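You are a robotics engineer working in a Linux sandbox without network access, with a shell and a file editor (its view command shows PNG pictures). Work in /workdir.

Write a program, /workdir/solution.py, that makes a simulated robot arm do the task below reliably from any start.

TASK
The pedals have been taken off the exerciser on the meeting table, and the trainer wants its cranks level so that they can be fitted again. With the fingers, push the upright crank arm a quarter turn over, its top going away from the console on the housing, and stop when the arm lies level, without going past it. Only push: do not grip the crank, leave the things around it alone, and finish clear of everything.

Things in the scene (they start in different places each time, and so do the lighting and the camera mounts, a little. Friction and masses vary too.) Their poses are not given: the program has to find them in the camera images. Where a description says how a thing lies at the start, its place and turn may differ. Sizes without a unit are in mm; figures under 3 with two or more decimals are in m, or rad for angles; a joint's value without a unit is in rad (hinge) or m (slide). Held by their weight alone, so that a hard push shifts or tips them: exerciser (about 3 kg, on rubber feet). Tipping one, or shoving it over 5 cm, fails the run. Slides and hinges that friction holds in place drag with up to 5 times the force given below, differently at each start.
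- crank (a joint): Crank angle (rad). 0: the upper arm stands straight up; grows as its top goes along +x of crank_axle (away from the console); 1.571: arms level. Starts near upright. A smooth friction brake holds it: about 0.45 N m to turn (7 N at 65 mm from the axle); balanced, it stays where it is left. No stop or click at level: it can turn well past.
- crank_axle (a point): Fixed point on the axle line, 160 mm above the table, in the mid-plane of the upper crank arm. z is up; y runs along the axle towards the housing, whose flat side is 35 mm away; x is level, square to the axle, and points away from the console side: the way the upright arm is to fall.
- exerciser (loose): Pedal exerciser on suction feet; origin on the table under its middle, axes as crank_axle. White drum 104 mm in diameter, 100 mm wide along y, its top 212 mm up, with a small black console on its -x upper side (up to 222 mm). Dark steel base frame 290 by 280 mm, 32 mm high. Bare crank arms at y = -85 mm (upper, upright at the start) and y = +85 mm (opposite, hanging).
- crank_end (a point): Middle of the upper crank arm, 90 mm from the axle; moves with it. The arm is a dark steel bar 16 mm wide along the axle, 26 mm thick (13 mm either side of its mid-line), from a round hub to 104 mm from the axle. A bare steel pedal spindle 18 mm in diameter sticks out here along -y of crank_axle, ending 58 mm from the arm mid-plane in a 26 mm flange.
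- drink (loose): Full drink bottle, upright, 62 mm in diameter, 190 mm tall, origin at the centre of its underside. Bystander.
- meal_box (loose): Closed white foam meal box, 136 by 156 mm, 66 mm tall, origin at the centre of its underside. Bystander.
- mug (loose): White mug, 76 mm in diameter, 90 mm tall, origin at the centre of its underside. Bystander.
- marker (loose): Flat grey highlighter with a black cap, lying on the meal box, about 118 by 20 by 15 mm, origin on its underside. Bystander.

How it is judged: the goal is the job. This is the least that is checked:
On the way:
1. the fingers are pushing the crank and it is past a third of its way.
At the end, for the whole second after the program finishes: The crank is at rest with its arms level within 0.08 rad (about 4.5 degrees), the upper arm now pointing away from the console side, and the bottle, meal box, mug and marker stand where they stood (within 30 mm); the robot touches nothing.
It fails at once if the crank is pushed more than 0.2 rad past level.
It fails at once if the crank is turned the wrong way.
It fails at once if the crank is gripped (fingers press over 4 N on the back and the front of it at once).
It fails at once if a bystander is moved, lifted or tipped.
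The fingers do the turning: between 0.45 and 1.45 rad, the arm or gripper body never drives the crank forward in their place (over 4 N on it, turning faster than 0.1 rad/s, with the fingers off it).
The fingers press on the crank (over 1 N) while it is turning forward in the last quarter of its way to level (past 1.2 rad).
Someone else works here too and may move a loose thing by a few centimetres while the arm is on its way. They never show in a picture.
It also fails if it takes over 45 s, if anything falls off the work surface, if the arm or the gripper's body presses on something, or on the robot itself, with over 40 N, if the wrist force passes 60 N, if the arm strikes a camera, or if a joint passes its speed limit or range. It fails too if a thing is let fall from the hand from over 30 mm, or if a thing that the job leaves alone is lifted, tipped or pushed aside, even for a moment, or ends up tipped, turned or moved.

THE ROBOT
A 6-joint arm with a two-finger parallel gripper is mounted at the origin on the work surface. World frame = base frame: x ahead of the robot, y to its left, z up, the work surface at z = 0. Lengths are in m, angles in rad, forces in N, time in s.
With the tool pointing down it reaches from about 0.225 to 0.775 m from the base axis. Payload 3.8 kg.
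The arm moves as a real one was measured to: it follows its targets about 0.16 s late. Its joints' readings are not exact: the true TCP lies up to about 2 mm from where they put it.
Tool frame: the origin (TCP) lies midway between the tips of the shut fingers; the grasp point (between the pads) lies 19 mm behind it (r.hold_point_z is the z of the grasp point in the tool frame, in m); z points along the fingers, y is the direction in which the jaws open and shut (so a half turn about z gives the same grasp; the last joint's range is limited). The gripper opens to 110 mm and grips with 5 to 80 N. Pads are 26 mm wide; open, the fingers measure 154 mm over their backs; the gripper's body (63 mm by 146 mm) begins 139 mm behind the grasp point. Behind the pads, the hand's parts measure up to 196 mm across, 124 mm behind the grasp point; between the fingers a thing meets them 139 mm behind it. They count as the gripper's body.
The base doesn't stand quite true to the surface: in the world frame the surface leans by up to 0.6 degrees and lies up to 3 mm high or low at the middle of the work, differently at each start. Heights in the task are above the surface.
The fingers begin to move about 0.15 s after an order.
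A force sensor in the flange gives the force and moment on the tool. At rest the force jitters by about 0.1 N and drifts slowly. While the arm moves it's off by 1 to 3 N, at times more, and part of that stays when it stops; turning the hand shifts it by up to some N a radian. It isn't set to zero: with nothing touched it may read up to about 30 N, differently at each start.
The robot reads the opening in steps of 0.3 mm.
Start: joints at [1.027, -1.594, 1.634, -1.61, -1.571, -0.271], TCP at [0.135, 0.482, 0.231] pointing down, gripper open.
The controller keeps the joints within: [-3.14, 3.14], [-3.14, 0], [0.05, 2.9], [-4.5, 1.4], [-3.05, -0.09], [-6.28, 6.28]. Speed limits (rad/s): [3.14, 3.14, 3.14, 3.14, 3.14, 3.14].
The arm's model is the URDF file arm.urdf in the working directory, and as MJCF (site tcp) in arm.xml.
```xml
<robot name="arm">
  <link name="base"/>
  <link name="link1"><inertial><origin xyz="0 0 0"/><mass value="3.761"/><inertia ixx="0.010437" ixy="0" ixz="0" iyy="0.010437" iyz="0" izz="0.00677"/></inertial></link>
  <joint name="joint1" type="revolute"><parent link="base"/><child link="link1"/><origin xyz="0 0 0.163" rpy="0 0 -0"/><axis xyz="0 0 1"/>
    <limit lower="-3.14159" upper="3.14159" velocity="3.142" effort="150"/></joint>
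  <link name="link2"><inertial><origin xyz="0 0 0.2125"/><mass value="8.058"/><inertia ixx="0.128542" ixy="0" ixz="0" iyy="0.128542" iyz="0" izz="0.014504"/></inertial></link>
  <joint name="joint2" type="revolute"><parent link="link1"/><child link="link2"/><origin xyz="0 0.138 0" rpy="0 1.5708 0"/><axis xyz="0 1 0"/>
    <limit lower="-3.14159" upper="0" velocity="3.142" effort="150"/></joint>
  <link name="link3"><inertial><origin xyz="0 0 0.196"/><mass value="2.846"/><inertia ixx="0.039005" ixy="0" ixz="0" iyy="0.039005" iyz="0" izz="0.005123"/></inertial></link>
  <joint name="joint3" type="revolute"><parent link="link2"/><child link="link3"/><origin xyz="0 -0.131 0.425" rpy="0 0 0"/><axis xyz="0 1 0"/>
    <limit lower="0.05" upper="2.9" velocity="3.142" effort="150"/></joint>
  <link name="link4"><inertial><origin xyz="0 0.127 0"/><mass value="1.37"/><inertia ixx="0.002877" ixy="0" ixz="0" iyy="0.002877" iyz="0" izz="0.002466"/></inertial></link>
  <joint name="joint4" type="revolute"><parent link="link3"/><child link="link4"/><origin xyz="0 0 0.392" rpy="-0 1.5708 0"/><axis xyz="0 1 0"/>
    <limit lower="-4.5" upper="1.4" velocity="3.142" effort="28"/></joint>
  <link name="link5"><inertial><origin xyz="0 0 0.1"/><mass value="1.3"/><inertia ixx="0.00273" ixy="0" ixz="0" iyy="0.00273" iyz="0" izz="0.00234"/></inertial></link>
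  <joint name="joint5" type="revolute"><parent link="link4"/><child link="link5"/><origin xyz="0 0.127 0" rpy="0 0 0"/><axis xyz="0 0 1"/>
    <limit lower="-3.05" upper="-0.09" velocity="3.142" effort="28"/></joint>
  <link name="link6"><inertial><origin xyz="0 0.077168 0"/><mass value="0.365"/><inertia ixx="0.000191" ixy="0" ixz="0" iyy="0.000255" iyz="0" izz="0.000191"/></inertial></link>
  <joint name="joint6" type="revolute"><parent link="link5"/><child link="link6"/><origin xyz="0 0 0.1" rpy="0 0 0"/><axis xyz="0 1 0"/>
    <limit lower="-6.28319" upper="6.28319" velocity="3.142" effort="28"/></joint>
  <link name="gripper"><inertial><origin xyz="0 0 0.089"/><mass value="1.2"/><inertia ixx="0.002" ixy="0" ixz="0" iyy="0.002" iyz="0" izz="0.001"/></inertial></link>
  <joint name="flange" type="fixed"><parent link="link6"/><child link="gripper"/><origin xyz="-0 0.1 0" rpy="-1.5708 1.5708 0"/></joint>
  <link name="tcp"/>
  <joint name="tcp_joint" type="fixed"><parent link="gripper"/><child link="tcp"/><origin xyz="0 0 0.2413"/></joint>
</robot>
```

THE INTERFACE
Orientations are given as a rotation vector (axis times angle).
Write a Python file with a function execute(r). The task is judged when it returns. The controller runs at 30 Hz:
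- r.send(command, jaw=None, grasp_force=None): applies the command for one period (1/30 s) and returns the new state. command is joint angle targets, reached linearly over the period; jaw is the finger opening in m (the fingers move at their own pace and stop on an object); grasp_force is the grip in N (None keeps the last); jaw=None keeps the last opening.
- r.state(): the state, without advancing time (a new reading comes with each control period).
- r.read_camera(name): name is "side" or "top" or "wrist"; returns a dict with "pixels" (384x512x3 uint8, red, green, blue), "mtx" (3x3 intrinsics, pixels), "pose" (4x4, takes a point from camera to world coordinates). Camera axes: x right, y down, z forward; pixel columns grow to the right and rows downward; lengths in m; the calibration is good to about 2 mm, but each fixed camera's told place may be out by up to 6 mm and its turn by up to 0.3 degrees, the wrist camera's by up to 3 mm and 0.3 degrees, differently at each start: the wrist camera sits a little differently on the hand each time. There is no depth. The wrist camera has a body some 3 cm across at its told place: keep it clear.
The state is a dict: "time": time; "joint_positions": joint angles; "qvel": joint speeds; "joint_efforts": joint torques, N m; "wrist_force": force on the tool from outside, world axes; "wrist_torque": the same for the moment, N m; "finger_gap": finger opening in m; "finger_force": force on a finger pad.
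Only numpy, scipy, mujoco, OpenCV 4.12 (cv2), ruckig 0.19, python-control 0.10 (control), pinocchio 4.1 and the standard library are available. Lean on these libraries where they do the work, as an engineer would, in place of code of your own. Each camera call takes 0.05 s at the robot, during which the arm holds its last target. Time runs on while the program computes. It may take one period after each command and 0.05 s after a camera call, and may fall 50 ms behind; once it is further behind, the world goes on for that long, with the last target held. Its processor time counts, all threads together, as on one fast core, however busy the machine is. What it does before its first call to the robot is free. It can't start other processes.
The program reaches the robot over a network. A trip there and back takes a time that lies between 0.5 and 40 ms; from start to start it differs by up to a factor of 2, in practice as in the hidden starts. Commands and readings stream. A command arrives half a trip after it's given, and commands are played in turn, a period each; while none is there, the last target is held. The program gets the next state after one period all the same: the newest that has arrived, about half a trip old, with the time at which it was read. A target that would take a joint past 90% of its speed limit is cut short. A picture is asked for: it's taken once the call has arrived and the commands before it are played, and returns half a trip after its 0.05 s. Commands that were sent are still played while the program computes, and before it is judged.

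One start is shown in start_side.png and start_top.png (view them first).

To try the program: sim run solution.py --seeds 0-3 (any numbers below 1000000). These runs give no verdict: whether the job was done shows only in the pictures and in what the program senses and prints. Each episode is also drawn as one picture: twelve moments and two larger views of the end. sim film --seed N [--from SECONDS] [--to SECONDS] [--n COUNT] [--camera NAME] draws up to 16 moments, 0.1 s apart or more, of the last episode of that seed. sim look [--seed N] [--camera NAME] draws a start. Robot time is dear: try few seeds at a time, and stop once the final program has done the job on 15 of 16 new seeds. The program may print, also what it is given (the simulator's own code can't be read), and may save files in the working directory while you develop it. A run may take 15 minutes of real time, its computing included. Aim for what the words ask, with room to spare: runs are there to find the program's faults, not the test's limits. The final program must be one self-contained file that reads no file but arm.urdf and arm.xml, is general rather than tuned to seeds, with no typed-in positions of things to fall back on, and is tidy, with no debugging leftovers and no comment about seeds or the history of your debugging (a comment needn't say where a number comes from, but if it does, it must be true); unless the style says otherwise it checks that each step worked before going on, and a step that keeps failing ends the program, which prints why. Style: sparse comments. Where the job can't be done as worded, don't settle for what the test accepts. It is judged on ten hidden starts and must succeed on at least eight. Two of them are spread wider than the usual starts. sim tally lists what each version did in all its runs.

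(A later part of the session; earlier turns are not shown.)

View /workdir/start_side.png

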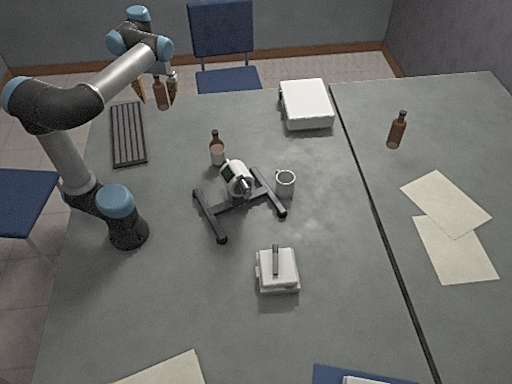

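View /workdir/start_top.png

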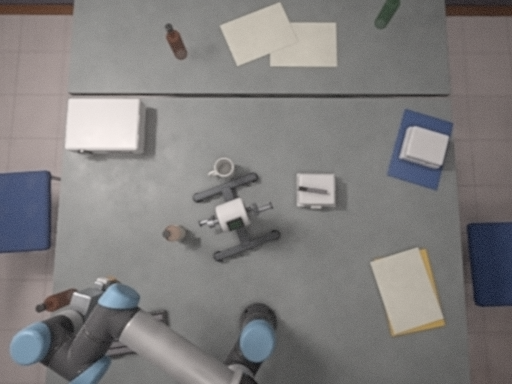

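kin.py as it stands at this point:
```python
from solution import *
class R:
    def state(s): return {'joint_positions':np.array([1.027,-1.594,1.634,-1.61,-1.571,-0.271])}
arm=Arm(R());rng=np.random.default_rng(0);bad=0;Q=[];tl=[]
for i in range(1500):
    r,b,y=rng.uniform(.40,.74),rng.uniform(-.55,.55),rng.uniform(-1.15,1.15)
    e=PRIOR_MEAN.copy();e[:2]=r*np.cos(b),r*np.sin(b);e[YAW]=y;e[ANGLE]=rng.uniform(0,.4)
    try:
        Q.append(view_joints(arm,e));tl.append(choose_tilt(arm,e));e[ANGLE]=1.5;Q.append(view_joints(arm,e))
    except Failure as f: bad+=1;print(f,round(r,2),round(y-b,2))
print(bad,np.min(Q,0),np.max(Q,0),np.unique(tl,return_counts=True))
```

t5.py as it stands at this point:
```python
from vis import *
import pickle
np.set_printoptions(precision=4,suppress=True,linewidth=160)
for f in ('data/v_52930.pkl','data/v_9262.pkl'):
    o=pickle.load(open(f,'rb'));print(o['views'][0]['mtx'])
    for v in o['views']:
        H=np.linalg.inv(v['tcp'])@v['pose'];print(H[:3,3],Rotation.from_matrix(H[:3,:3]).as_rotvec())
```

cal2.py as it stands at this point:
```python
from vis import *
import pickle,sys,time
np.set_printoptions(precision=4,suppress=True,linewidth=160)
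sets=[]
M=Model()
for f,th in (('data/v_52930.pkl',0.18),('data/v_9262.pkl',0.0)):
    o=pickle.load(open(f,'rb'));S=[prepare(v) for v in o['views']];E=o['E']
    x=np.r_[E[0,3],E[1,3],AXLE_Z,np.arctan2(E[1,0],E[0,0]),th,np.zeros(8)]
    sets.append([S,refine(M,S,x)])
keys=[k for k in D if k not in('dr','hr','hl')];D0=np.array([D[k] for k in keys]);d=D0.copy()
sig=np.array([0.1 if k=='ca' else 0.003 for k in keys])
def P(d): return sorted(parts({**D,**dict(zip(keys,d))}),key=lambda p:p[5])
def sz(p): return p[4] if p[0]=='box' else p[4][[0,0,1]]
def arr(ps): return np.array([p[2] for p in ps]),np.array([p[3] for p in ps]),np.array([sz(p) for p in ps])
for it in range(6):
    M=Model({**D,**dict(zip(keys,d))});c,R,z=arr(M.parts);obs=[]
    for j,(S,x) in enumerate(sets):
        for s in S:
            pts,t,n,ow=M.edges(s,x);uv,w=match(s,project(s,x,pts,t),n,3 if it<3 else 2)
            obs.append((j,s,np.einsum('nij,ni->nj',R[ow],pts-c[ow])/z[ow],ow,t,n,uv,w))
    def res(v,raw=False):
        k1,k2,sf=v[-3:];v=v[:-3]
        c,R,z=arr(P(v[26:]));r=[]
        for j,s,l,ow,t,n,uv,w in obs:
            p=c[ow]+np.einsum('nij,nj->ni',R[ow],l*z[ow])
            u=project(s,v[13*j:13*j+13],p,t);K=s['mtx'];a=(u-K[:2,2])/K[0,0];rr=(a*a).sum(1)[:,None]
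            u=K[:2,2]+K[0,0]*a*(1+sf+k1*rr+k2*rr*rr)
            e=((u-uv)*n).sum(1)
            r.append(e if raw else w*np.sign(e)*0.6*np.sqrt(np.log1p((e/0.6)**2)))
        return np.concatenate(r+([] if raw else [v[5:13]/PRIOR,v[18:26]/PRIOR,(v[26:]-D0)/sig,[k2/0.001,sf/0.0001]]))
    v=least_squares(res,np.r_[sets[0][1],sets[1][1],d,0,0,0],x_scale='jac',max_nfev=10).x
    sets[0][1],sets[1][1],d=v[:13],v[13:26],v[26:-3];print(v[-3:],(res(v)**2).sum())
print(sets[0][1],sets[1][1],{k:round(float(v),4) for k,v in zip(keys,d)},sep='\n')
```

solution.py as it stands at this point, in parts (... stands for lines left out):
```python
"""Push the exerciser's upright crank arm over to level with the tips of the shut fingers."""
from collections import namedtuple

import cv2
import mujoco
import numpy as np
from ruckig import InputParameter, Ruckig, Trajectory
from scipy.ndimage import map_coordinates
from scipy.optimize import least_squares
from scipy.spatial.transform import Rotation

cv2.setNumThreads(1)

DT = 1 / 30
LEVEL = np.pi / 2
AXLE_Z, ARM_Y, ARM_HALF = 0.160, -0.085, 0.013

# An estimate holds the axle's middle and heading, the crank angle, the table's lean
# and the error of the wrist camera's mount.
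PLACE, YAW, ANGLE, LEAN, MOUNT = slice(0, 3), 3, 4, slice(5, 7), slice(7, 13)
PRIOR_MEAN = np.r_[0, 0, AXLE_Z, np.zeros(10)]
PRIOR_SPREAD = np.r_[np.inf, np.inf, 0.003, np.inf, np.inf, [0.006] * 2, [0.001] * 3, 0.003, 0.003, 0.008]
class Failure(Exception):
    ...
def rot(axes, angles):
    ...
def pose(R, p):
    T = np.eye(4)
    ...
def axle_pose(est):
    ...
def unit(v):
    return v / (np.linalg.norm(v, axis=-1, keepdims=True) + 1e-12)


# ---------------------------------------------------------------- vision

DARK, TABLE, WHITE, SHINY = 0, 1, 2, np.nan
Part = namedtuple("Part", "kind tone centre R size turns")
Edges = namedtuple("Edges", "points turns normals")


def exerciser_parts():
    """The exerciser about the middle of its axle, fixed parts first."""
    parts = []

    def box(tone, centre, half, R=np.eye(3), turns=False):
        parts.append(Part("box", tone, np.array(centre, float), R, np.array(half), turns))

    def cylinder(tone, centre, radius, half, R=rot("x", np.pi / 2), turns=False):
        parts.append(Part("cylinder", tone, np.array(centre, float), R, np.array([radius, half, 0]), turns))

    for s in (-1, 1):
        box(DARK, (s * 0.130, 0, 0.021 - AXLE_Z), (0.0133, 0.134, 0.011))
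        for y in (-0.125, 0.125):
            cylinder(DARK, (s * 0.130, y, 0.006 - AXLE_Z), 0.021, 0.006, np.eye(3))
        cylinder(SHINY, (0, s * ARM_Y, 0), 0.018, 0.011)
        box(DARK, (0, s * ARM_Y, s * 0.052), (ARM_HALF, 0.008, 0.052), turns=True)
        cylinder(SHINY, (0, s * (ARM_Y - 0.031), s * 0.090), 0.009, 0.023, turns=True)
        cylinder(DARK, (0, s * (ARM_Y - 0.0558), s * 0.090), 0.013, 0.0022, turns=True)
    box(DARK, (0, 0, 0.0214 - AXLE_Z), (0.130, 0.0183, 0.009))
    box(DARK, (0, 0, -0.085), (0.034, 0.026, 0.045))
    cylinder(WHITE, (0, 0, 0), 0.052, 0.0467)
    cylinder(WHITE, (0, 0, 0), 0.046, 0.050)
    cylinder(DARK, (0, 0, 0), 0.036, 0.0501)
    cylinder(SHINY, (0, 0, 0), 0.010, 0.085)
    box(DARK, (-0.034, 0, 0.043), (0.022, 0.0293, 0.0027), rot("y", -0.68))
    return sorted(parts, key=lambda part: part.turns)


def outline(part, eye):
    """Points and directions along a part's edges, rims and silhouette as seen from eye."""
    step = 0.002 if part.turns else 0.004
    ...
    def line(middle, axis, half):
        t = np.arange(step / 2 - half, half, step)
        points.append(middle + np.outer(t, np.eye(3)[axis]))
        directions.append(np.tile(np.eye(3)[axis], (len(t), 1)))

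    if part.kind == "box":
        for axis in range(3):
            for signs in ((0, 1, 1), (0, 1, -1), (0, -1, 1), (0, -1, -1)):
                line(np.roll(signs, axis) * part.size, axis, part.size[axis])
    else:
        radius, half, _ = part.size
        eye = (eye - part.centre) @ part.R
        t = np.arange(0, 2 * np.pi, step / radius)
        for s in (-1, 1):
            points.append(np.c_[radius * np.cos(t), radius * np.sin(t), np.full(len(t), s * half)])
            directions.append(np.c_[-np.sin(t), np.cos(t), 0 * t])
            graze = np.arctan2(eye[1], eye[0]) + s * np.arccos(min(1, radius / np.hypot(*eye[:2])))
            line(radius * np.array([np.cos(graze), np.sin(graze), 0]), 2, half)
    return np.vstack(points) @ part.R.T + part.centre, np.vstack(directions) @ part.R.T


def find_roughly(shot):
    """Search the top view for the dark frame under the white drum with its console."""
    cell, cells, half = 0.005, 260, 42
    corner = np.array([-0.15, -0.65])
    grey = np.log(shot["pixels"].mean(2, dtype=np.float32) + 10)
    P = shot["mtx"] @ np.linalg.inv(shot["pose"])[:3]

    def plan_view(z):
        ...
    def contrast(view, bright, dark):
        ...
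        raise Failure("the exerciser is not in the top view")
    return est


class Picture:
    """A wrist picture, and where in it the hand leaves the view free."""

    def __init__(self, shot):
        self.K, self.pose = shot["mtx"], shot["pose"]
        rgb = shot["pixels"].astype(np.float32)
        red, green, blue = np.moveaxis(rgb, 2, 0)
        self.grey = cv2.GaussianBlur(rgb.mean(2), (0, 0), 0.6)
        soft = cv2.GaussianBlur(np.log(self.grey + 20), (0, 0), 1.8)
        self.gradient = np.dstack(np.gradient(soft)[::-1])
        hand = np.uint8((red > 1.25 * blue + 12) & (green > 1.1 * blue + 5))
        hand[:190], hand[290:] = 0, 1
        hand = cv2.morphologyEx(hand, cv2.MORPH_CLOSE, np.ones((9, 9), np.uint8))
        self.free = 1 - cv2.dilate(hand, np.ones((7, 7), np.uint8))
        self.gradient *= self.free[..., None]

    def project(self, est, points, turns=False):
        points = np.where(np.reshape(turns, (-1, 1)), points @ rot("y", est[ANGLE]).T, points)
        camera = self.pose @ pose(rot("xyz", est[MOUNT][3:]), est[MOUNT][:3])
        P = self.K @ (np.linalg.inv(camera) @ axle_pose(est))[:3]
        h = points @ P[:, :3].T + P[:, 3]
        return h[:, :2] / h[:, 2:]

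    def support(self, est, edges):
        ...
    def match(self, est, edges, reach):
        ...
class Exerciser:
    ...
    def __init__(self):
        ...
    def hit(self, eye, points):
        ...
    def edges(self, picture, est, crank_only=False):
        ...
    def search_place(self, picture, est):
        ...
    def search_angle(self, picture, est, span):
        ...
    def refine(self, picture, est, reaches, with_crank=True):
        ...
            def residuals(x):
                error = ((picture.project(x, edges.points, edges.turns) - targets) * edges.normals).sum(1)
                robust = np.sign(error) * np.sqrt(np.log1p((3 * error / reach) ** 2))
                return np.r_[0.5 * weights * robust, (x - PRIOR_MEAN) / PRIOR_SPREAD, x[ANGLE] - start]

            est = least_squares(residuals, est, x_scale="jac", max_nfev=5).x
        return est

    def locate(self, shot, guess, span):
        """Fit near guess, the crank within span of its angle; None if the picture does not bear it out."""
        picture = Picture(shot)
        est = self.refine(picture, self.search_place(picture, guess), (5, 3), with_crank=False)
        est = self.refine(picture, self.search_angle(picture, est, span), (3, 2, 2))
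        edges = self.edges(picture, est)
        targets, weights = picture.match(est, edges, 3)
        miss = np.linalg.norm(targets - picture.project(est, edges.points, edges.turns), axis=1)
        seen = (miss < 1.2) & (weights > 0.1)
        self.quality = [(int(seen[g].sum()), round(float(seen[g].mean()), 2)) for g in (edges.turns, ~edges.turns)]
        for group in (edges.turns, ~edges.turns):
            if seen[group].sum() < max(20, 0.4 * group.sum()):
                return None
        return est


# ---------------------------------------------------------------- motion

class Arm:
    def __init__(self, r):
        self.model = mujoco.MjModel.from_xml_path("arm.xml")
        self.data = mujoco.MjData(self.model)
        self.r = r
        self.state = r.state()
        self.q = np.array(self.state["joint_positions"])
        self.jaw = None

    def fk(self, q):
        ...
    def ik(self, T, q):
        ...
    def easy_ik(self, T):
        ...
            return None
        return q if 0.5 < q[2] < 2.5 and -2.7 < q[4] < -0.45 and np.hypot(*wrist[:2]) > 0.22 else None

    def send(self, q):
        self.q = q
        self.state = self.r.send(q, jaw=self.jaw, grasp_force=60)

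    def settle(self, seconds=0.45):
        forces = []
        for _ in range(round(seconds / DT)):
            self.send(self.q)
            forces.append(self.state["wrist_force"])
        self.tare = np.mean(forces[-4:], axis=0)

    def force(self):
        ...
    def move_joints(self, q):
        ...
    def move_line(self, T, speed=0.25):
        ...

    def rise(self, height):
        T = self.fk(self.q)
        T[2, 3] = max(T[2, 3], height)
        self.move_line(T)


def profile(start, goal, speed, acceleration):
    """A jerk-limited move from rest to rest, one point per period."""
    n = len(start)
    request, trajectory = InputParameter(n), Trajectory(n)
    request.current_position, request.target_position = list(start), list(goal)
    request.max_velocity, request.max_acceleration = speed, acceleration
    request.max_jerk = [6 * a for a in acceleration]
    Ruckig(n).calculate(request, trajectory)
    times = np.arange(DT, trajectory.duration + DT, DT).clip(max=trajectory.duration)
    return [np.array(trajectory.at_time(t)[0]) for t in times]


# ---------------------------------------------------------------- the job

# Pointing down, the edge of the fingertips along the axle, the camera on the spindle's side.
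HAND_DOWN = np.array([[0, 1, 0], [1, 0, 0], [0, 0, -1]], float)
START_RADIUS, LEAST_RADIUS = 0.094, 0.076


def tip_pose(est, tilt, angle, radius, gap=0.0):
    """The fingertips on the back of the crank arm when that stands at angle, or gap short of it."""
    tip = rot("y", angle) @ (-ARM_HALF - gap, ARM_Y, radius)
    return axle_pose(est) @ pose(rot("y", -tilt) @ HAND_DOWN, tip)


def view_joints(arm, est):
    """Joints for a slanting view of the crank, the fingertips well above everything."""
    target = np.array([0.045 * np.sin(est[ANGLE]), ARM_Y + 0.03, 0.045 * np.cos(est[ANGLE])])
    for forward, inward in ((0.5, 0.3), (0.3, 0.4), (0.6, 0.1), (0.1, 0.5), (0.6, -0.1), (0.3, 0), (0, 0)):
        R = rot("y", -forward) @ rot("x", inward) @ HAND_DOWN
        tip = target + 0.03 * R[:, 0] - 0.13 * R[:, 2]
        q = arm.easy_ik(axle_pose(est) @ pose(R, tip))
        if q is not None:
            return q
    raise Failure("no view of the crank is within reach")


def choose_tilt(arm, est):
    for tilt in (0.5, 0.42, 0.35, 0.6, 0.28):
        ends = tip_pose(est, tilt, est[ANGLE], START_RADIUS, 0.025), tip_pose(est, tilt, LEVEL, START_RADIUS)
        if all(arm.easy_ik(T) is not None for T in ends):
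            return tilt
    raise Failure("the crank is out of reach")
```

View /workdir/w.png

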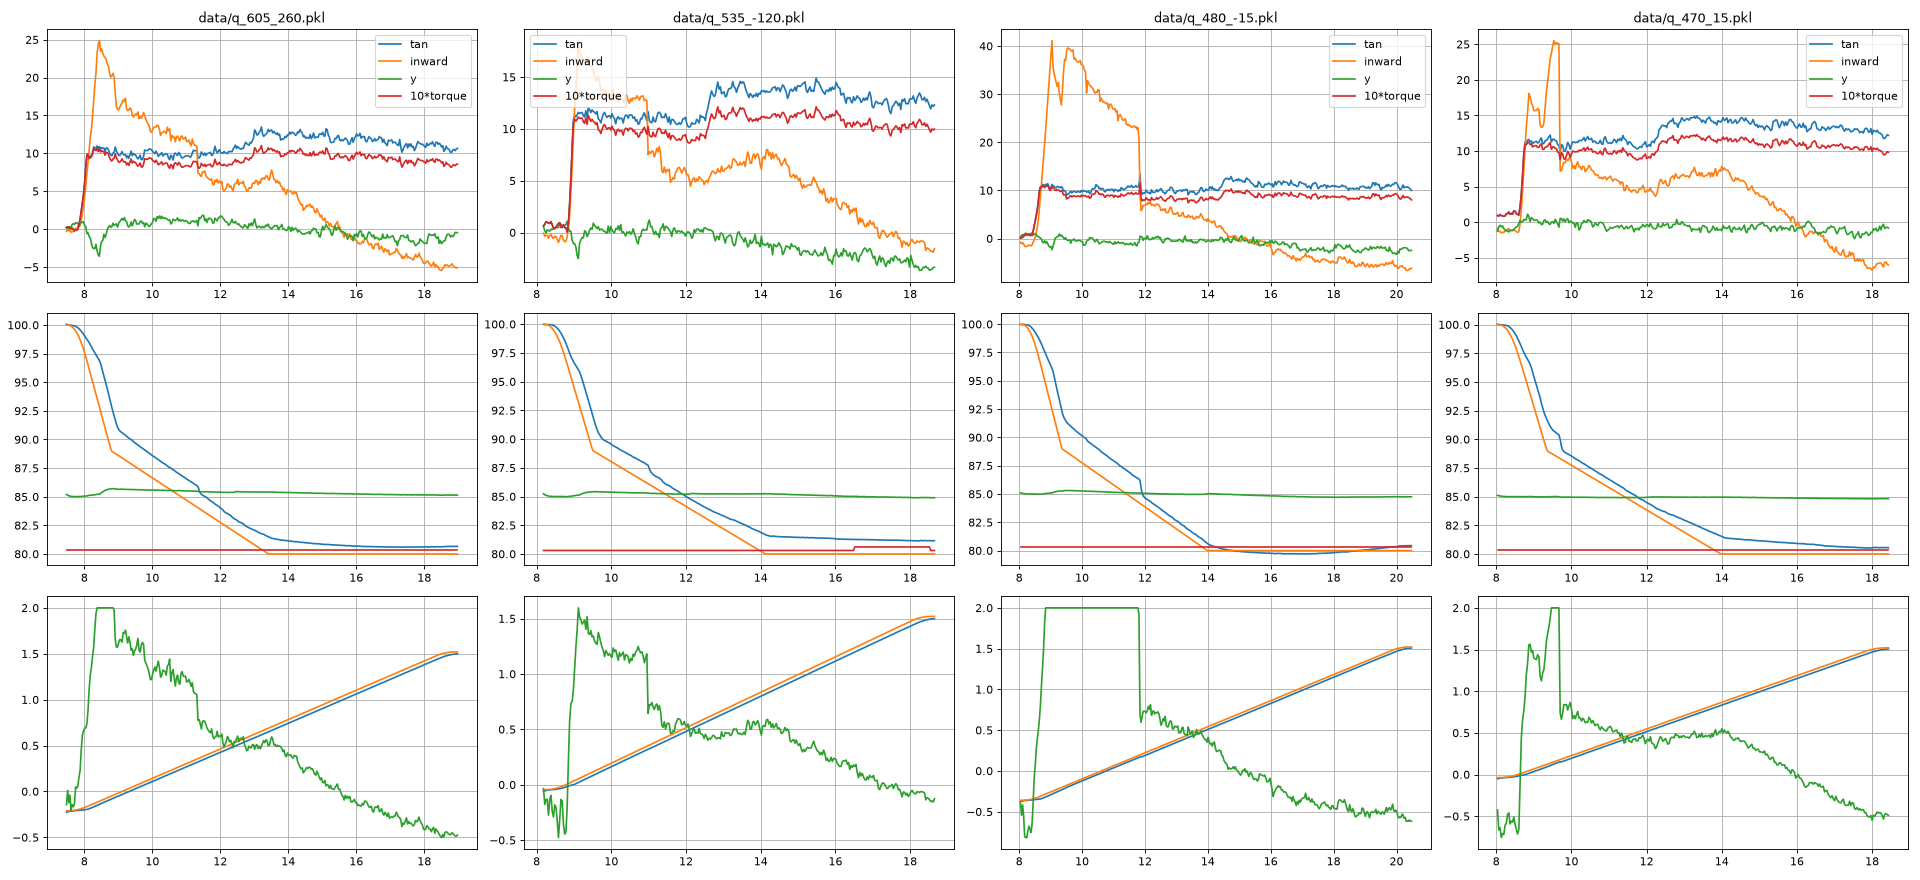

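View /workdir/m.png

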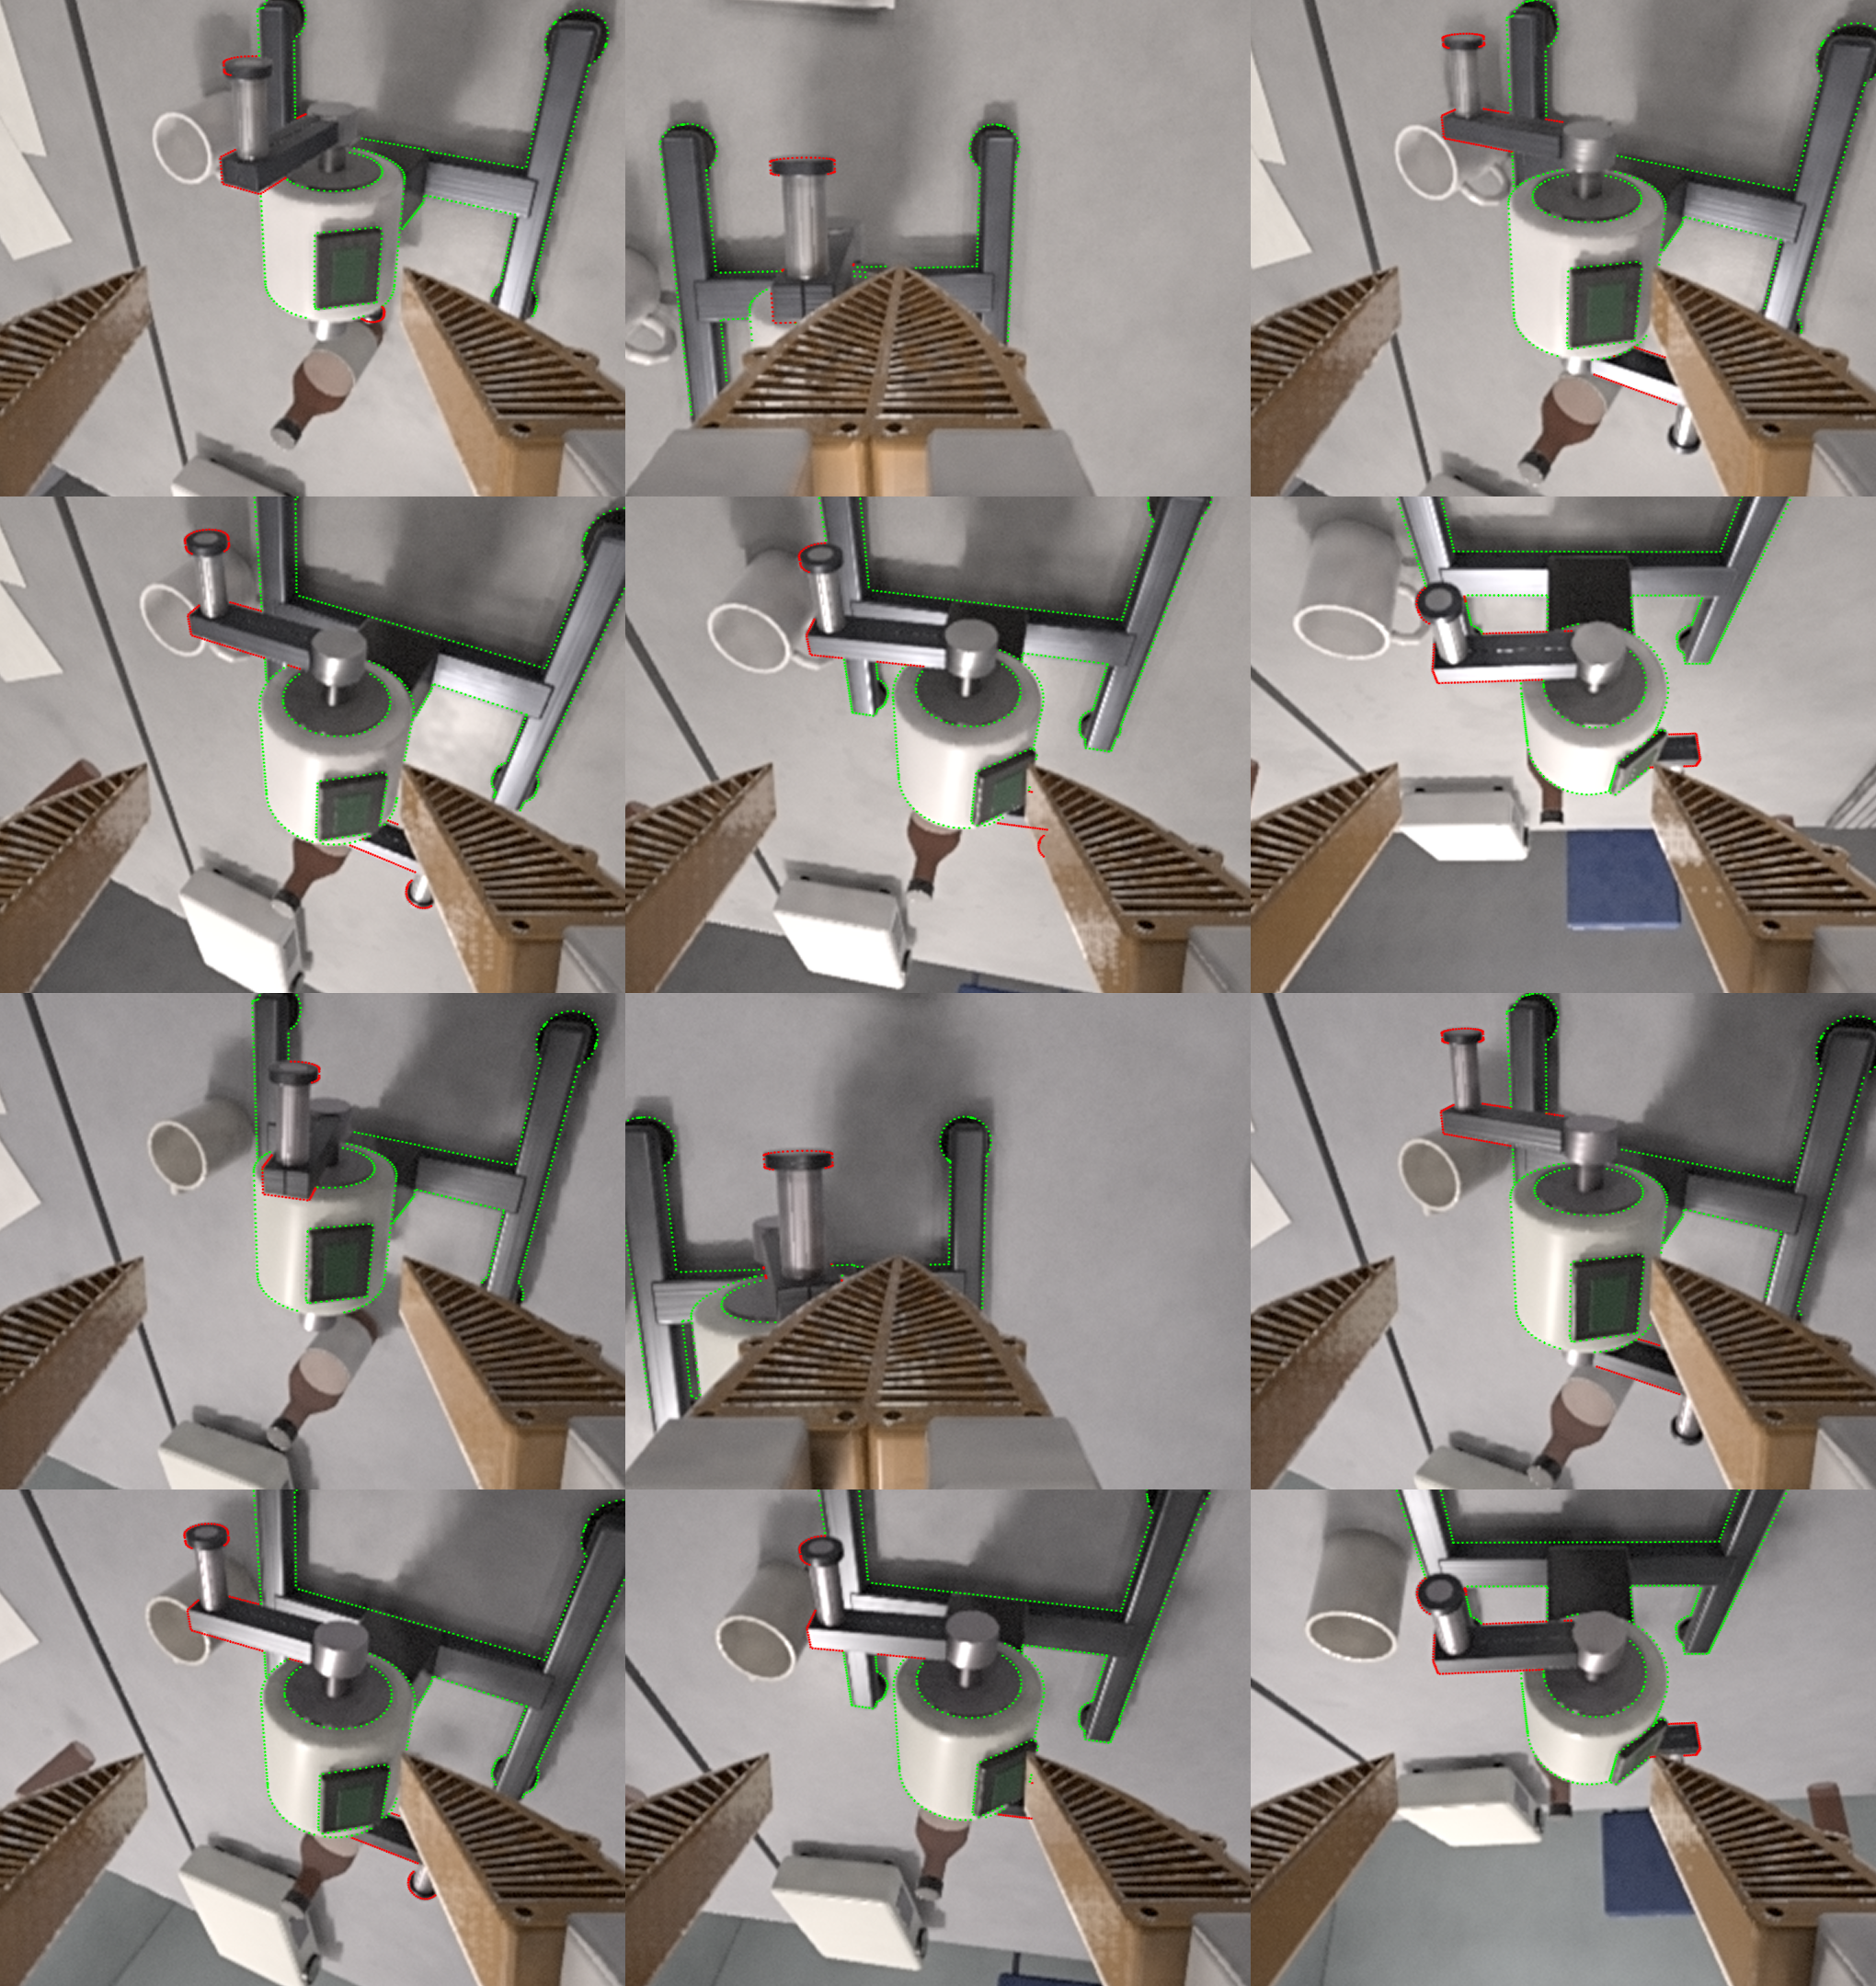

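```bash
cd /workdir; cat > cal3.py <<'E'
import solution as S
from solution import *
import pickle,glob
np.set_printoptions(precision=4,suppress=True,linewidth=160)
D=dict(bx=.13,bw=.0133,bl=.134,bz=.021,bh=.011,fr=.021,fy=.125,fh=.006,sw=.0183,sz=.0214,sh=.009,pw=.034,pl=.026,dr=.052,dl=.0467,dr2=.046,disk=.036,
 cx=-.034,cz=.043,ca=.68,cw=.022,cl=.0293,ct=.0027,ah=.013,aw=.008,al=.052,fo=.0558,ft=.0022,flr=.013)
def parts(D):
    g=type('g',(),D);P=[]
    def box(tone,c,h,R=np.eye(3),turns=False):P.append(Part('box',tone,np.array(c,float),R,np.array(h),turns))
    def cylinder(tone,c,r,h,R=rot('x',np.pi/2),turns=False):P.append(Part('cylinder',tone,np.array(c,float),R,np.array([r,h,0]),turns))
    for s in (-1,1):
        box(DARK,(s*g.bx,0,g.bz-AXLE_Z),(g.bw,g.bl,g.bh))
        for y in (-g.fy,g.fy): cylinder(DARK,(s*g.bx,y,g.fh-AXLE_Z),g.fr,g.fh,np.eye(3))
        cylinder(SHINY,(0,s*ARM_Y,0),.018,.011)
        box(DARK,(0,s*ARM_Y,s*g.al),(g.ah,g.aw,g.al),turns=True)
        cylinder(SHINY,(0,s*(ARM_Y-.031),s*.09),.009,.023,turns=True)
        cylinder(DARK,(0,s*(ARM_Y-g.fo),s*.09),g.flr,g.ft,turns=True)
    box(DARK,(0,0,g.sz-AXLE_Z),(.13,g.sw,g.sh));box(DARK,(0,0,-.085),(g.pw,g.pl,.045))
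    cylinder(WHITE,(0,0,0),g.dr,g.dl);cylinder(WHITE,(0,0,0),g.dr2,.05);cylinder(DARK,(0,0,0),g.disk,.0501);cylinder(SHINY,(0,0,0),.01,.085)
    box(DARK,(g.cx,0,g.cz),(g.cw,g.cl,g.ct),rot('y',-g.ca))
    return sorted(P,key=lambda p:p.turns)
groups=[]
for f in glob.glob('data/q_*.pkl'):
    L=pickle.load(open(f,'rb'))['looks'];groups+=[[(l[0],l[3]) for l in L[:2]],[(l[0],l[3]) for l in L[2:]]]
for f in glob.glob('data/p_*.pkl'):
    L=pickle.load(open(f,'rb'))['looks'];groups+=[[(l[0],l[3]) for l in L[2:]]]
for f,x in (('data/v_52930.pkl',[.562,-.043,.162,-.467,.186]),('data/v_9262.pkl',[.5304,-.117,.159,-.069,.06])):
    groups.append([(v,np.r_[x,np.zeros(8)]) for v in pickle.load(open(f,'rb'))['views']])
groups=[[[Picture(s),e.copy()] for s,e in g] for g in groups]
keys=list(D);d=np.array([D[k] for k in keys]);d0=d.copy();sig=np.array([.05 if k=='ca' else .002 for k in keys])
def arr(d):
    ps=parts(dict(zip(keys,d)));return np.array([p.centre for p in ps]),np.array([p.R for p in ps]),np.array([p.size if p.kind=='box' else p.size[[0,0,1]] for p in ps])
def owner(ex,pts,turns):
    c,R,z=arr(d);l=np.einsum('pij,npi->npj',R,pts[:,None]-c)/z
    e=np.stack([np.abs(np.abs(l[:,i]).max(1)-1) if p.kind=='box' else np.abs(np.maximum(np.hypot(l[:,i,0],l[:,i,1]),abs(l[:,i,2]))-1) for i,p in enumerate(ex.parts)],1)
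    e+=10*(np.array([p.turns for p in ex.parts])!=turns[:,None]);ow=e.argmin(1);return ow,l[np.arange(len(ow)),ow]
for it in range(7):
    S.exerciser_parts=lambda:parts(dict(zip(keys,d)));ex=Exerciser()
    A=np.diag(1/sig**2);b=(d0-d)/sig**2;pert=[arr(d+1e-5*np.eye(len(d))[k]) for k in range(len(d))];dev=[]
    for g in groups:
        for v in g: v[1]=ex.refine(v[0],v[1],(3,2) if it==0 else (2,))
        th=np.array([v[1][4] for v in g]);dev.append(th)
        n=len(g);H=np.zeros((len(d)+1+13*n,)*2);r=np.zeros(len(H));m=len(d)
        for i,(p,e) in enumerate(g):
            ed=ex.edges(p,e);tg,w=p.match(e,ed,2);ow,l=owner(ex,ed.points,ed.turns)
            f=lambda e,pts:((p.project(e,pts,ed.turns)-tg)*ed.normals).sum(1)
            r0=f(e,ed.points);J=np.zeros((len(r0),len(H)))
            for k,(c,R,z) in enumerate(pert): J[:,k]=(f(e,c[ow]+np.einsum('nij,nj->ni',R[ow],l*z[ow]))-r0)/1e-5
            o=m+1+13*i
            for k in range(13): J[:,o+k]=(f(e+1e-5*np.eye(13)[k],ed.points)-r0)/1e-5
            W=(0.6*w)**2/(1+(r0/.67)**2);H+=J.T@(W[:,None]*J);r-=J.T@(W*r0)
            ix=np.arange(o,o+13);H[ix,ix]+=1/PRIOR_SPREAD**2;r[ix]-=(e-PRIOR_MEAN)/PRIOR_SPREAD**2
            a=np.zeros(len(H));a[m]=-1;a[o+4]=1;H+=np.outer(a,a)/.002**2;r-=a*(e[4]-th.mean())/.002**2
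        X=np.linalg.solve(H[m:,m:],np.c_[H[m:,:m],r[m:]]);A+=H[:m,:m]-H[:m,m:]@X[:,:m];b+=r[:m]-H[:m,m:]@X[:,m]
    print(it,np.sqrt(np.mean(np.concatenate([t-t.mean() for t in dev])**2)))
    d=d+np.linalg.solve(A,b)
for t in dev:print(t)
print({k:round(float(v),4) for k,v in zip(keys,d)})
E
python cal3.py
```

```text
0 0.008861066544914233
1 0.0036437400708072046
2 0.0029156771167043486
3 0.0026523103447621916
4 0.0026101301850517994
5 0.002568522565492919
6 0.0025850951779369307
[0.0661 0.0682]
[1.5499 1.5487 1.5488 1.5458]
[-0.1139 -0.1056]
[1.5083 1.5037]
[-0.242 -0.251]
[1.5149 1.5132 1.5152 1.5143]
[0.0603 0.0627]
[1.5299 1.5224 1.5219 1.529 ]
[1.4178 1.422  1.4207]
[1.4625 1.4598 1.4615 1.4633]
[1.5024 1.5014 1.4989]
[0.1831 0.1919 0.1924 0.19   0.1862 0.1857]
[0.0593 0.0606 0.0572 0.0638 0.0552 0.058 ]
{'bx': 0.13, 'bw': 0.0144, 'bl': 0.1378, 'bz': 0.0192, 'bh': 0.0062, 'fr': 0.0213, 'fy': 0.1247, 'fh': 0.0047, 'sw': 0.0192, 'sz': 0.0213, 'sh': 0.0082, 'pw': 0.0336, 'pl': 0.028, 'dr': 0.0519, 'dl': 0.0461, 'dr2': 0.0468, 'disk': 0.0362, 'cx': -0.0339, 'cz': 0.042, 'ca': 0.698, 'cw': 0.0217, 'cl': 0.0291, 'ct': 0.003, 'ah': 0.0123, 'aw': 0.0075, 'al': 0.0517, 'fo': 0.055, 'ft': 0.0024, 'flr': 0.0125}
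```

```bash
cd /workdir; python - <<'E'
s=open('solution.py').read()
def rep(a,b):
    global s
    assert s.count(a)==1,a
    s=s.replace(a,b)
a=s.index("    for s in (-1, 1):\n        box(DARK, (s * 0.130");b=s.index("    return sorted(parts")
s=s[:a]+'''    for s in (-1, 1):
        box(DARK, (s * 0.130, 0, 0.0192 - AXLE_Z), (0.0144, 0.1378, 0.0062))
        for y in (-0.125, 0.125):
            cylinder(DARK, (s * 0.130, y, 0.0047 - AXLE_Z), 0.0213, 0.0047, np.eye(3))
        cylinder(SHINY, (0, s * ARM_Y, 0), 0.018, 0.011)
        box(DARK, (0, s * ARM_Y, s * 0.0517), (0.0123, 0.0075, 0.0517), turns=True)
        cylinder(SHINY, (0, s * (ARM_Y - 0.031), s * 0.090), 0.009, 0.023, turns=True)
        cylinder(DARK, (0, s * (ARM_Y - 0.055), s * 0.090), 0.0125, 0.0024, turns=True)
    box(DARK, (0, 0, 0.0213 - AXLE_Z), (0.130, 0.0192, 0.0082))
    box(DARK, (0, 0, -0.085), (0.0336, 0.028, 0.045))
    cylinder(WHITE, (0, 0, 0), 0.052, 0.046)
    cylinder(WHITE, (0, 0, 0), 0.0468, 0.050)
    cylinder(DARK, (0, 0, 0), 0.0362, 0.0501)
    cylinder(SHINY, (0, 0, 0), 0.010, 0.085)
    box(DARK, (-0.0339, 0, 0.042), (0.0217, 0.0291, 0.003), rot("y", -0.698))
'''+s[b:]
rep('"""The exerciser about the middle of its axle, fixed parts first."""','"""The exerciser about the middle of its axle, fixed parts first; sizes fitted to wrist pictures."""')
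a=s.index("    def __init__(self, shot):");b=s.index("    def project(self")
s=s[:a]+'''    def __init__(self, shot, tcp, gap):
        self.K, self.pose = shot["mtx"], shot["pose"]
        self.grey = cv2.GaussianBlur(shot["pixels"].mean(2, dtype=np.float32), (0, 0), 0.6)
        self.free = np.ones(self.grey.shape, np.uint8)
        self.free[GRIPPER_ROW:] = 0
        P = self.K @ (np.linalg.inv(self.pose) @ tcp)[:3]
        for side in (-1, 1):
            h = (FINGER_HULL + (0, gap / 2, 0)) * (1, side, 1) @ P[:, :3].T + P[:, 3]
            cv2.fillConvexPoly(self.free, cv2.convexHull(np.int32(h[:, :2] / h[:, 2:])), 0)
        soft = cv2.GaussianBlur(np.log(self.grey + 20), (0, 0), 1.8)
        self.gradient = np.dstack(np.gradient(soft)[::-1]) * self.free[..., None]

'''+s[b:]
rep('''Part = namedtuple''','''GRIPPER_ROW = 290
FINGER_HULL = np.array([(x, y, z) for x in (-0.018, 0.018)
                        for y, z in ((-0.004, 0.002), (0.007, 0.002), (-0.004, -0.11), (0.044, -0.11))])
Part = namedtuple''')
a=s.index("    def locate(self");b=s.index("# ---------------------------------------------------------------- motion")
s=s[:a]+'''    def locate(self, picture, guess, span=0.0):
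        """Fit near guess, and the crank within span of its angle; None if the picture does not bear it out."""
        est = self.refine(picture, self.search_place(picture, guess), (5, 3), with_crank=False)
        if span:
            est = self.search_angle(picture, est, span)
        est = self.refine(picture, est, (3, 2, 2), with_crank=span > 0)
        edges = self.edges(picture, est)
        targets, weights = picture.match(est, edges, 3)
        miss = np.linalg.norm(targets - picture.project(est, edges.points, edges.turns), axis=1)
        seen = (miss < 1.2) & (weights > 0.1)
        groups = (~edges.turns, edges.turns) if span else (~edges.turns,)
        return est if all(seen[g].sum() >= max(20, 0.45 * g.sum()) for g in groups) else None


'''+s[b:]
a=s.index("    def settle(self");b=s.index("def profile(")
s=s[:a]+'''    def settle(self, seconds=0.4):
        """Hold still, then zero the force reading."""
        forces = []
        for _ in range(round(seconds / DT)):
            self.send(self.q)
            forces.append(self.state["wrist_force"])
        self.tare = np.mean(forces[-3:], axis=0)

    def force(self):
        """The force that the hand exerts."""
        return self.tare - self.state["wrist_force"]

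    def picture(self):
        self.settle()
        return Picture(self.r.read_camera("wrist"), self.fk(self.q), self.state["finger_gap"])

    def move_joints(self, q):
        for step in profile(self.q, q, [1.2] * 5 + [1.8], [2.5] * 5 + [4]):
            self.send(step)

    def move_line(self, T, speed=0.25, force_limit=np.inf):
        """Go straight to T; False if something was met on the way."""
        start = self.fk(self.q)
        shift = T[:3, 3] - start[:3, 3]
        turn = Rotation.from_matrix(T[:3, :3] @ start[:3, :3].T).as_rotvec()
        rate = 1 / max(np.linalg.norm(shift) / speed, np.linalg.norm(turn) / 0.8, 0.1)
        for (s,) in profile([0], [1], [rate], [2.5 * rate]):
            R = Rotation.from_rotvec(s * turn).as_matrix() @ start[:3, :3]
            self.send(self.ik(pose(R, start[:3, 3] + s * shift), self.q))
            if np.linalg.norm(self.force()) > force_limit:
                return False
        return True

    def rise(self, height):
        T = self.fk(self.q)
        if T[2, 3] < height:
            T[2, 3] = height
            self.move_line(T)


'''+s[b:]
rep("        self.jaw = None\n","        self.tare = self.state[\"wrist_force\"]\n        self.jaw = OPEN\n")
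rep("AXLE_Z, ARM_Y, ARM_HALF =","OPEN, SHUT = 0.110, 0.0\nAXLE_Z, ARM_Y, ARM_HALF =")
s=s[:s.index("# Pointing down, the edge")]+'''# Pointing down, the edge of the fingertips along the axle, the camera on the spindle's side.
HAND_DOWN = np.array([[0, 1, 0], [1, 0, 0], [0, 0, -1]], float)
# Tilts of the hand for looking, forward and towards the housing, best first.
VIEWS = ((0.3, 0.6), (0.5, 0.55), (0.1, 0.6), (0.6, 0.4), (0.4, 0.3), (0.6, 0.1), (0.7, -0.1), (0.2, 0.2))
SAFE_HEIGHT = 0.34
START_RADIUS, END_RADIUS, LEAST_RADIUS = 0.097, 0.085, 0.076
FIRST_STOP, AIM, CLOSE_ENOUGH = LEVEL - 0.11, LEVEL - 0.012, 0.02
TOUCH_FORCE, BUMP_FORCE, MOST_FORCE = 3.5, 10, 48
LAST_START = 37


def has_moved(a, b):
    return np.linalg.norm(a[:2] - b[:2]) > 0.005 or abs(a[YAW] - b[YAW]) > 0.03


class Job:
    def __init__(self, r):
        self.exerciser = Exerciser()
        self.arm = Arm(r)
        self.est = find_roughly(r.read_camera("top"))
        self.frame = None

    def views(self):
        angle = self.est[ANGLE]
        target = np.array([0.04 * np.sin(angle), ARM_Y + 0.03, 0.05 * np.cos(angle)])
        for forward, inward in VIEWS:
            R = rot("y", -forward) @ rot("x", inward) @ HAND_DOWN
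            q = self.arm.easy_ik(axle_pose(self.est) @ pose(R, target + 0.03 * R[:, 0] - 0.15 * R[:, 2]))
            if q is not None:
                yield q

    def survey(self, span):
        """Measure the exerciser and the crank angle from a slanting view, clear of everything."""
        self.arm.jaw = OPEN
        for q in islice(self.views(), 3):
            self.arm.move_joints(q)
            est = self.exerciser.locate(self.arm.picture(), self.est, span)
            if est is not None:
                self.est = est
                # Pushes share one frame, so that the error of one can be taken out of the next.
                if self.frame is None:
                    self.frame = est.copy()
                self.frame[[0, 1, YAW]] = est[[0, 1, YAW]]
                return est[ANGLE]
        raise Failure("the crank cannot be made out with the wrist camera")

    def tip_pose(self, tilts, angle, radius, gap=0.0):
        """The fingertips on the back of the crank arm when that stands at angle, or gap short of it."""
        tilt = np.interp(angle, (0.5, LEVEL), tilts)
        tip = rot("y", angle) @ (-ARM_HALF - gap, ARM_Y, radius)
        return axle_pose(self.frame) @ pose(rot("y", -tilt) @ HAND_DOWN, tip)

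    def choose_tilts(self):
        """Near upright at first, when the finger's slanting back can bear down on the arm's end."""
        def first_in_reach(angle, tilts):
            for tilt in tilts:
                if self.arm.easy_ik(self.tip_pose((tilt, tilt), angle, START_RADIUS)) is not None:
                    return tilt
            raise Failure("the crank is out of reach")

        return first_in_reach(0.5, (0.05, 0.2, 0.35, 0.5, 0.7)), first_in_reach(LEVEL, (0.3, 0.45, 0.6, 0.75))

    def approach(self, tilts, radius, recheck):
        """Bring the shut fingers behind the crank arm; False if it is not where it was seen."""
        arm = self.arm
        arm.jaw = SHUT
        behind = self.tip_pose(tilts, self.est[ANGLE], radius, 0.025)
        above = behind.copy()
        above[2, 3] += 0.03
        arm.move_line(above)
        arm.settle()
        if arm.state["finger_gap"] > 0.003:
            arm.settle(1.0)
        if arm.state["finger_gap"] > 0.003:
            raise Failure("the fingers do not shut")
        if not arm.move_line(behind, 0.06, BUMP_FORCE):
            return False
        if recheck:
            seen = self.exerciser.locate(arm.picture(), self.est)
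            return seen is not None and not has_moved(seen, self.est)
        return True

    def push(self, tilts, radius, goal):
        """Lead the fingertips round to goal; the angle they reached, or None if they met nothing."""
        arm, angle = self.arm, self.est[ANGLE]
        start = min(angle, goal) - 0.09
        if not arm.move_line(self.tip_pose(tilts, start, radius), 0.05, BUMP_FORCE):
            return None
        moving = min(angle + 0.08, goal)
        path = profile([start], [moving], [0.08], [0.4]) + profile([moving], [goal], [0.2], [0.4])
        touched = False
        for (angle,) in path + path[-1:] * 12:
            forward, _, up = force = rot("z", -self.frame[YAW]) @ arm.force()
            if np.linalg.norm(force) > MOST_FORCE:
                raise Failure("the crank does not give way")
            touched |= np.linalg.norm(force) > TOUCH_FORCE
            if angle < 0.7:
                # A level push this high up could tip the exerciser: sliding the fingers
                # down the arm makes them bear down about as hard as they push.
                slide = np.clip(0.0007 * (max(forward - 3, 0) + up) + 0.002 * (angle < moving), -0.004, 0.007)
            else:
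                slide = np.clip(2 * (radius - END_RADIUS), -0.004, 0.004)
            radius = np.clip(radius - slide * DT, LEAST_RADIUS, START_RADIUS)
            arm.send(arm.ik(self.tip_pose(tilts, angle, radius), arm.q))
        arm.move_line(self.tip_pose(tilts, angle, radius, 0.02), 0.1)
        return angle if touched else None

    def run(self):
        self.arm.rise(SAFE_HEIGHT)
        angle = self.survey(span=0.72)
        lead, recheck = None, True
        while angle < AIM - CLOSE_ENOUGH:
            if self.arm.state["time"] > LAST_START - max(FIRST_STOP - angle, 0) / 0.15:
                raise Failure(f"out of time with the crank at {angle:.3f} rad")
            tilts = self.choose_tilts()
            radius = START_RADIUS if angle < 0.7 else END_RADIUS
            goal = max(FIRST_STOP, angle + 0.02) if lead is None else AIM - lead
            before = self.est
            reached = self.push(tilts, radius, goal) if self.approach(tilts, radius, recheck) else None
            self.arm.rise(AXLE_Z + 0.07 + 0.09 * np.cos(reached or angle))
            if reached:
                self.est = np.r_[before[:ANGLE], reached, before[ANGLE + 1:]]
            angle = self.survey(span=0.24 if reached else 0.48)
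            if reached and abs(angle - reached) < 0.12:
                lead = angle - reached
            recheck = not reached and has_moved(before, self.est)
        if angle > LEVEL + 0.05:
            raise Failure(f"the crank went past level, to {angle:.3f} rad")
        print(f"The crank is level: {angle:.3f} rad.")


def execute(r):
    job = None
    try:
        job = Job(r)
        job.run()
    except Failure as failure:
        print("Stopped:", failure)
        if job is not None:
            job.arm.rise(job.arm.fk(job.arm.q)[2, 3] + 0.04)
'''
rep("from collections import namedtuple\n","from collections import namedtuple\nfrom itertools import islice\n")
open('solution.py','w').write(s)
E
cat > devlog.py <<'E'

import pickle
_execute=execute
def execute(r):
    np.set_printoptions(precision=4,suppress=True,linewidth=170)
    rec=dict(looks=[],log=[]); G={}
    pi=Picture.__init__
    def init(self,shot,tcp,gap): pi(self,shot,tcp,gap); self.args=(shot,tcp,gap)
    Picture.__init__=init
    loc=Exerciser.locate
    def locate(self,p,g,span=0.0):
        e=loc(self,p,g,span); rec['looks'].append((p.args,g.copy(),span,None if e is None else e.copy())); q=''
        if e is not None:
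            ed=self.edges(p,e);t,w=p.match(e,ed,3);ok=(np.linalg.norm(t-p.project(e,ed.points,ed.turns),axis=1)<1.2)&(w>.1)
            q=[(int(ok[k].sum()),round(float(ok[k].mean()),2)) for k in (ed.turns,~ed.turns)]
        G.setdefault('name','data/r_%d_%d.pkl'%(1000*g[0],1000*g[1]))
        print('t %.1f'%r.state()['time'],None if e is None else e[:5],q); return e
    Exerciser.locate=locate
    pu=Job.push
    def push(self,tilts,radius,goal):
        se=Arm.send; n=len(rec['log'])
        def send(arm,q):
            se(arm,q);B=axle_pose(self.frame);Bi=np.linalg.inv(B)
            p=(Bi@arm.fk(arm.state['joint_positions']))[:3,3];c=(Bi@arm.fk(q))[:3,3];rr=np.sqrt(c[0]**2+c[2]**2-.013**2)
            rec['log'].append(np.r_[arm.state['time'],np.arctan2(c[0],c[2])+np.arctan2(.013,rr),rr,p,-B[:3,:3].T@arm.force(),arm.state['finger_gap']])
        Arm.send=send
        try: return pu(self,tilts,radius,goal)
        finally:
            Arm.send=se;L=np.array(rec['log'][n:]);F=np.linalg.norm(L[:,6:9],axis=1);m=(L[:,1]>.8)&(F>3)
            tq=-(L[:,5]*L[:,6]-L[:,3]*L[:,8])
            print('  push',tilts,'goal %.3f maxF %.1f torque %.2f'%(goal,F.max(),np.median(tq[m]) if m.any() else 0))
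    Job.push=push
    _execute(r)
    print(G['name']);pickle.dump(rec,open(G['name'],'wb'))
E
cat > kin.py <<'E'
from solution import *
q0=np.array([1.027,-1.594,1.634,-1.61,-1.571,-0.271])
class R:
    t=0;path=[]
    def state(s): return {'joint_positions':q0,'wrist_force':np.zeros(3),'finger_gap':0,'time':0}
    def send(s,q,**k): s.path.append(q);return s.state()
rng=np.random.default_rng(0);bad=0;tl=[];clear=[];vm=[];nv=[]
j=Job.__new__(Job);r=R();j.arm=arm=Arm(r)
def dist(q,e,open_):
    T=np.linalg.inv(axle_pose(e))@arm.fk(q);ds=[]
    P=np.array([(x,s*(y+open_),z) for s in(-1,1) for x in(-.013,.013) for y,z in((0,0),(.012,-.05),(.03,-.11))]+[(x,y,-.143) for x in(-.032,.032) for y in(-.098,.098)])@T[:3,:3].T+T[:3,3]
    C=P@rot('y',e[ANGLE])
    box=lambda P,c,h:np.linalg.norm(np.maximum(abs(P-c)-h,0),axis=1).min()
    return min(box(C,(0,-.11,.052),(.013,.034,.052)),box(P,(0,0,0),(.055,.05,.062)),box(P,(0,.25,-.065),(.15,.1,.095)))
for i in range(400):
    rr,b,y=rng.uniform(.40,.74),rng.uniform(-.55,.55),rng.uniform(-1.15,1.15)
    e=PRIOR_MEAN.copy();e[:2]=rr*np.cos(b),rr*np.sin(b);e[YAW]=y;a=rng.uniform(-.4,.45)
    j.est=e;j.frame=e;arm.q=q0;r.path=[]
    try:
        arm.rise(SAFE_HEIGHT);V=list(j.views())
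        if not V: raise Failure('noview')
        arm.move_joints(V[0]);e[ANGLE]=a;c1=min(dist(q,e,.055) for q in r.path);zmin=min(arm.fk(q)[2,3] for q in r.path[30:]);t=j.choose_tilts();tl.append(t)
        n=len(r.path);B=j.tip_pose(t,a,START_RADIUS,.025);B[2,3]+=.03;arm.move_line(B);c2=min(dist(q,e,.055) for q in r.path[n:])
        j.approach(t,START_RADIUS,False);j.push(t,START_RADIUS,FIRST_STOP);e[ANGLE]=1.46;arm.rise(.24);n=len(r.path);V=list(j.views())
        if not V: raise Failure('noview2')
        arm.move_joints(V[0]);c3=min(dist(q,e,.055) for q in r.path[n:]);nv.append(len(V))
        n=len(r.path);B=j.tip_pose(t,1.46,END_RADIUS,.025);B[2,3]+=.03;arm.move_line(B);c4=min(dist(q,e,.055) for q in r.path[n:])
        clear.append((c1,c2,c3,c4,zmin));vm.append(np.abs(np.diff(r.path,axis=0)).max()*30)
    except Failure as f: bad+=1;print(f,round(rr,2),round(y-b,2))
print(bad,np.min(clear,0),np.percentile(clear,5,axis=0),max(vm),np.unique(tl,axis=0,return_counts=True),np.bincount(nv))
E
python kin.py
```

```text
0 [0.0362064  0.01247466 0.00085069 0.00424004 0.31820487] [0.04415587 0.01269698 0.01607409 0.01459005 0.32447977] 1.8700523970927951 (array([[0.05, 0.3 ],
       [0.2 , 0.3 ],
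       [0.35, 0.3 ]]), array([384,  10,   6])) [  0   2  27   6  25  27  52  71 190]
```

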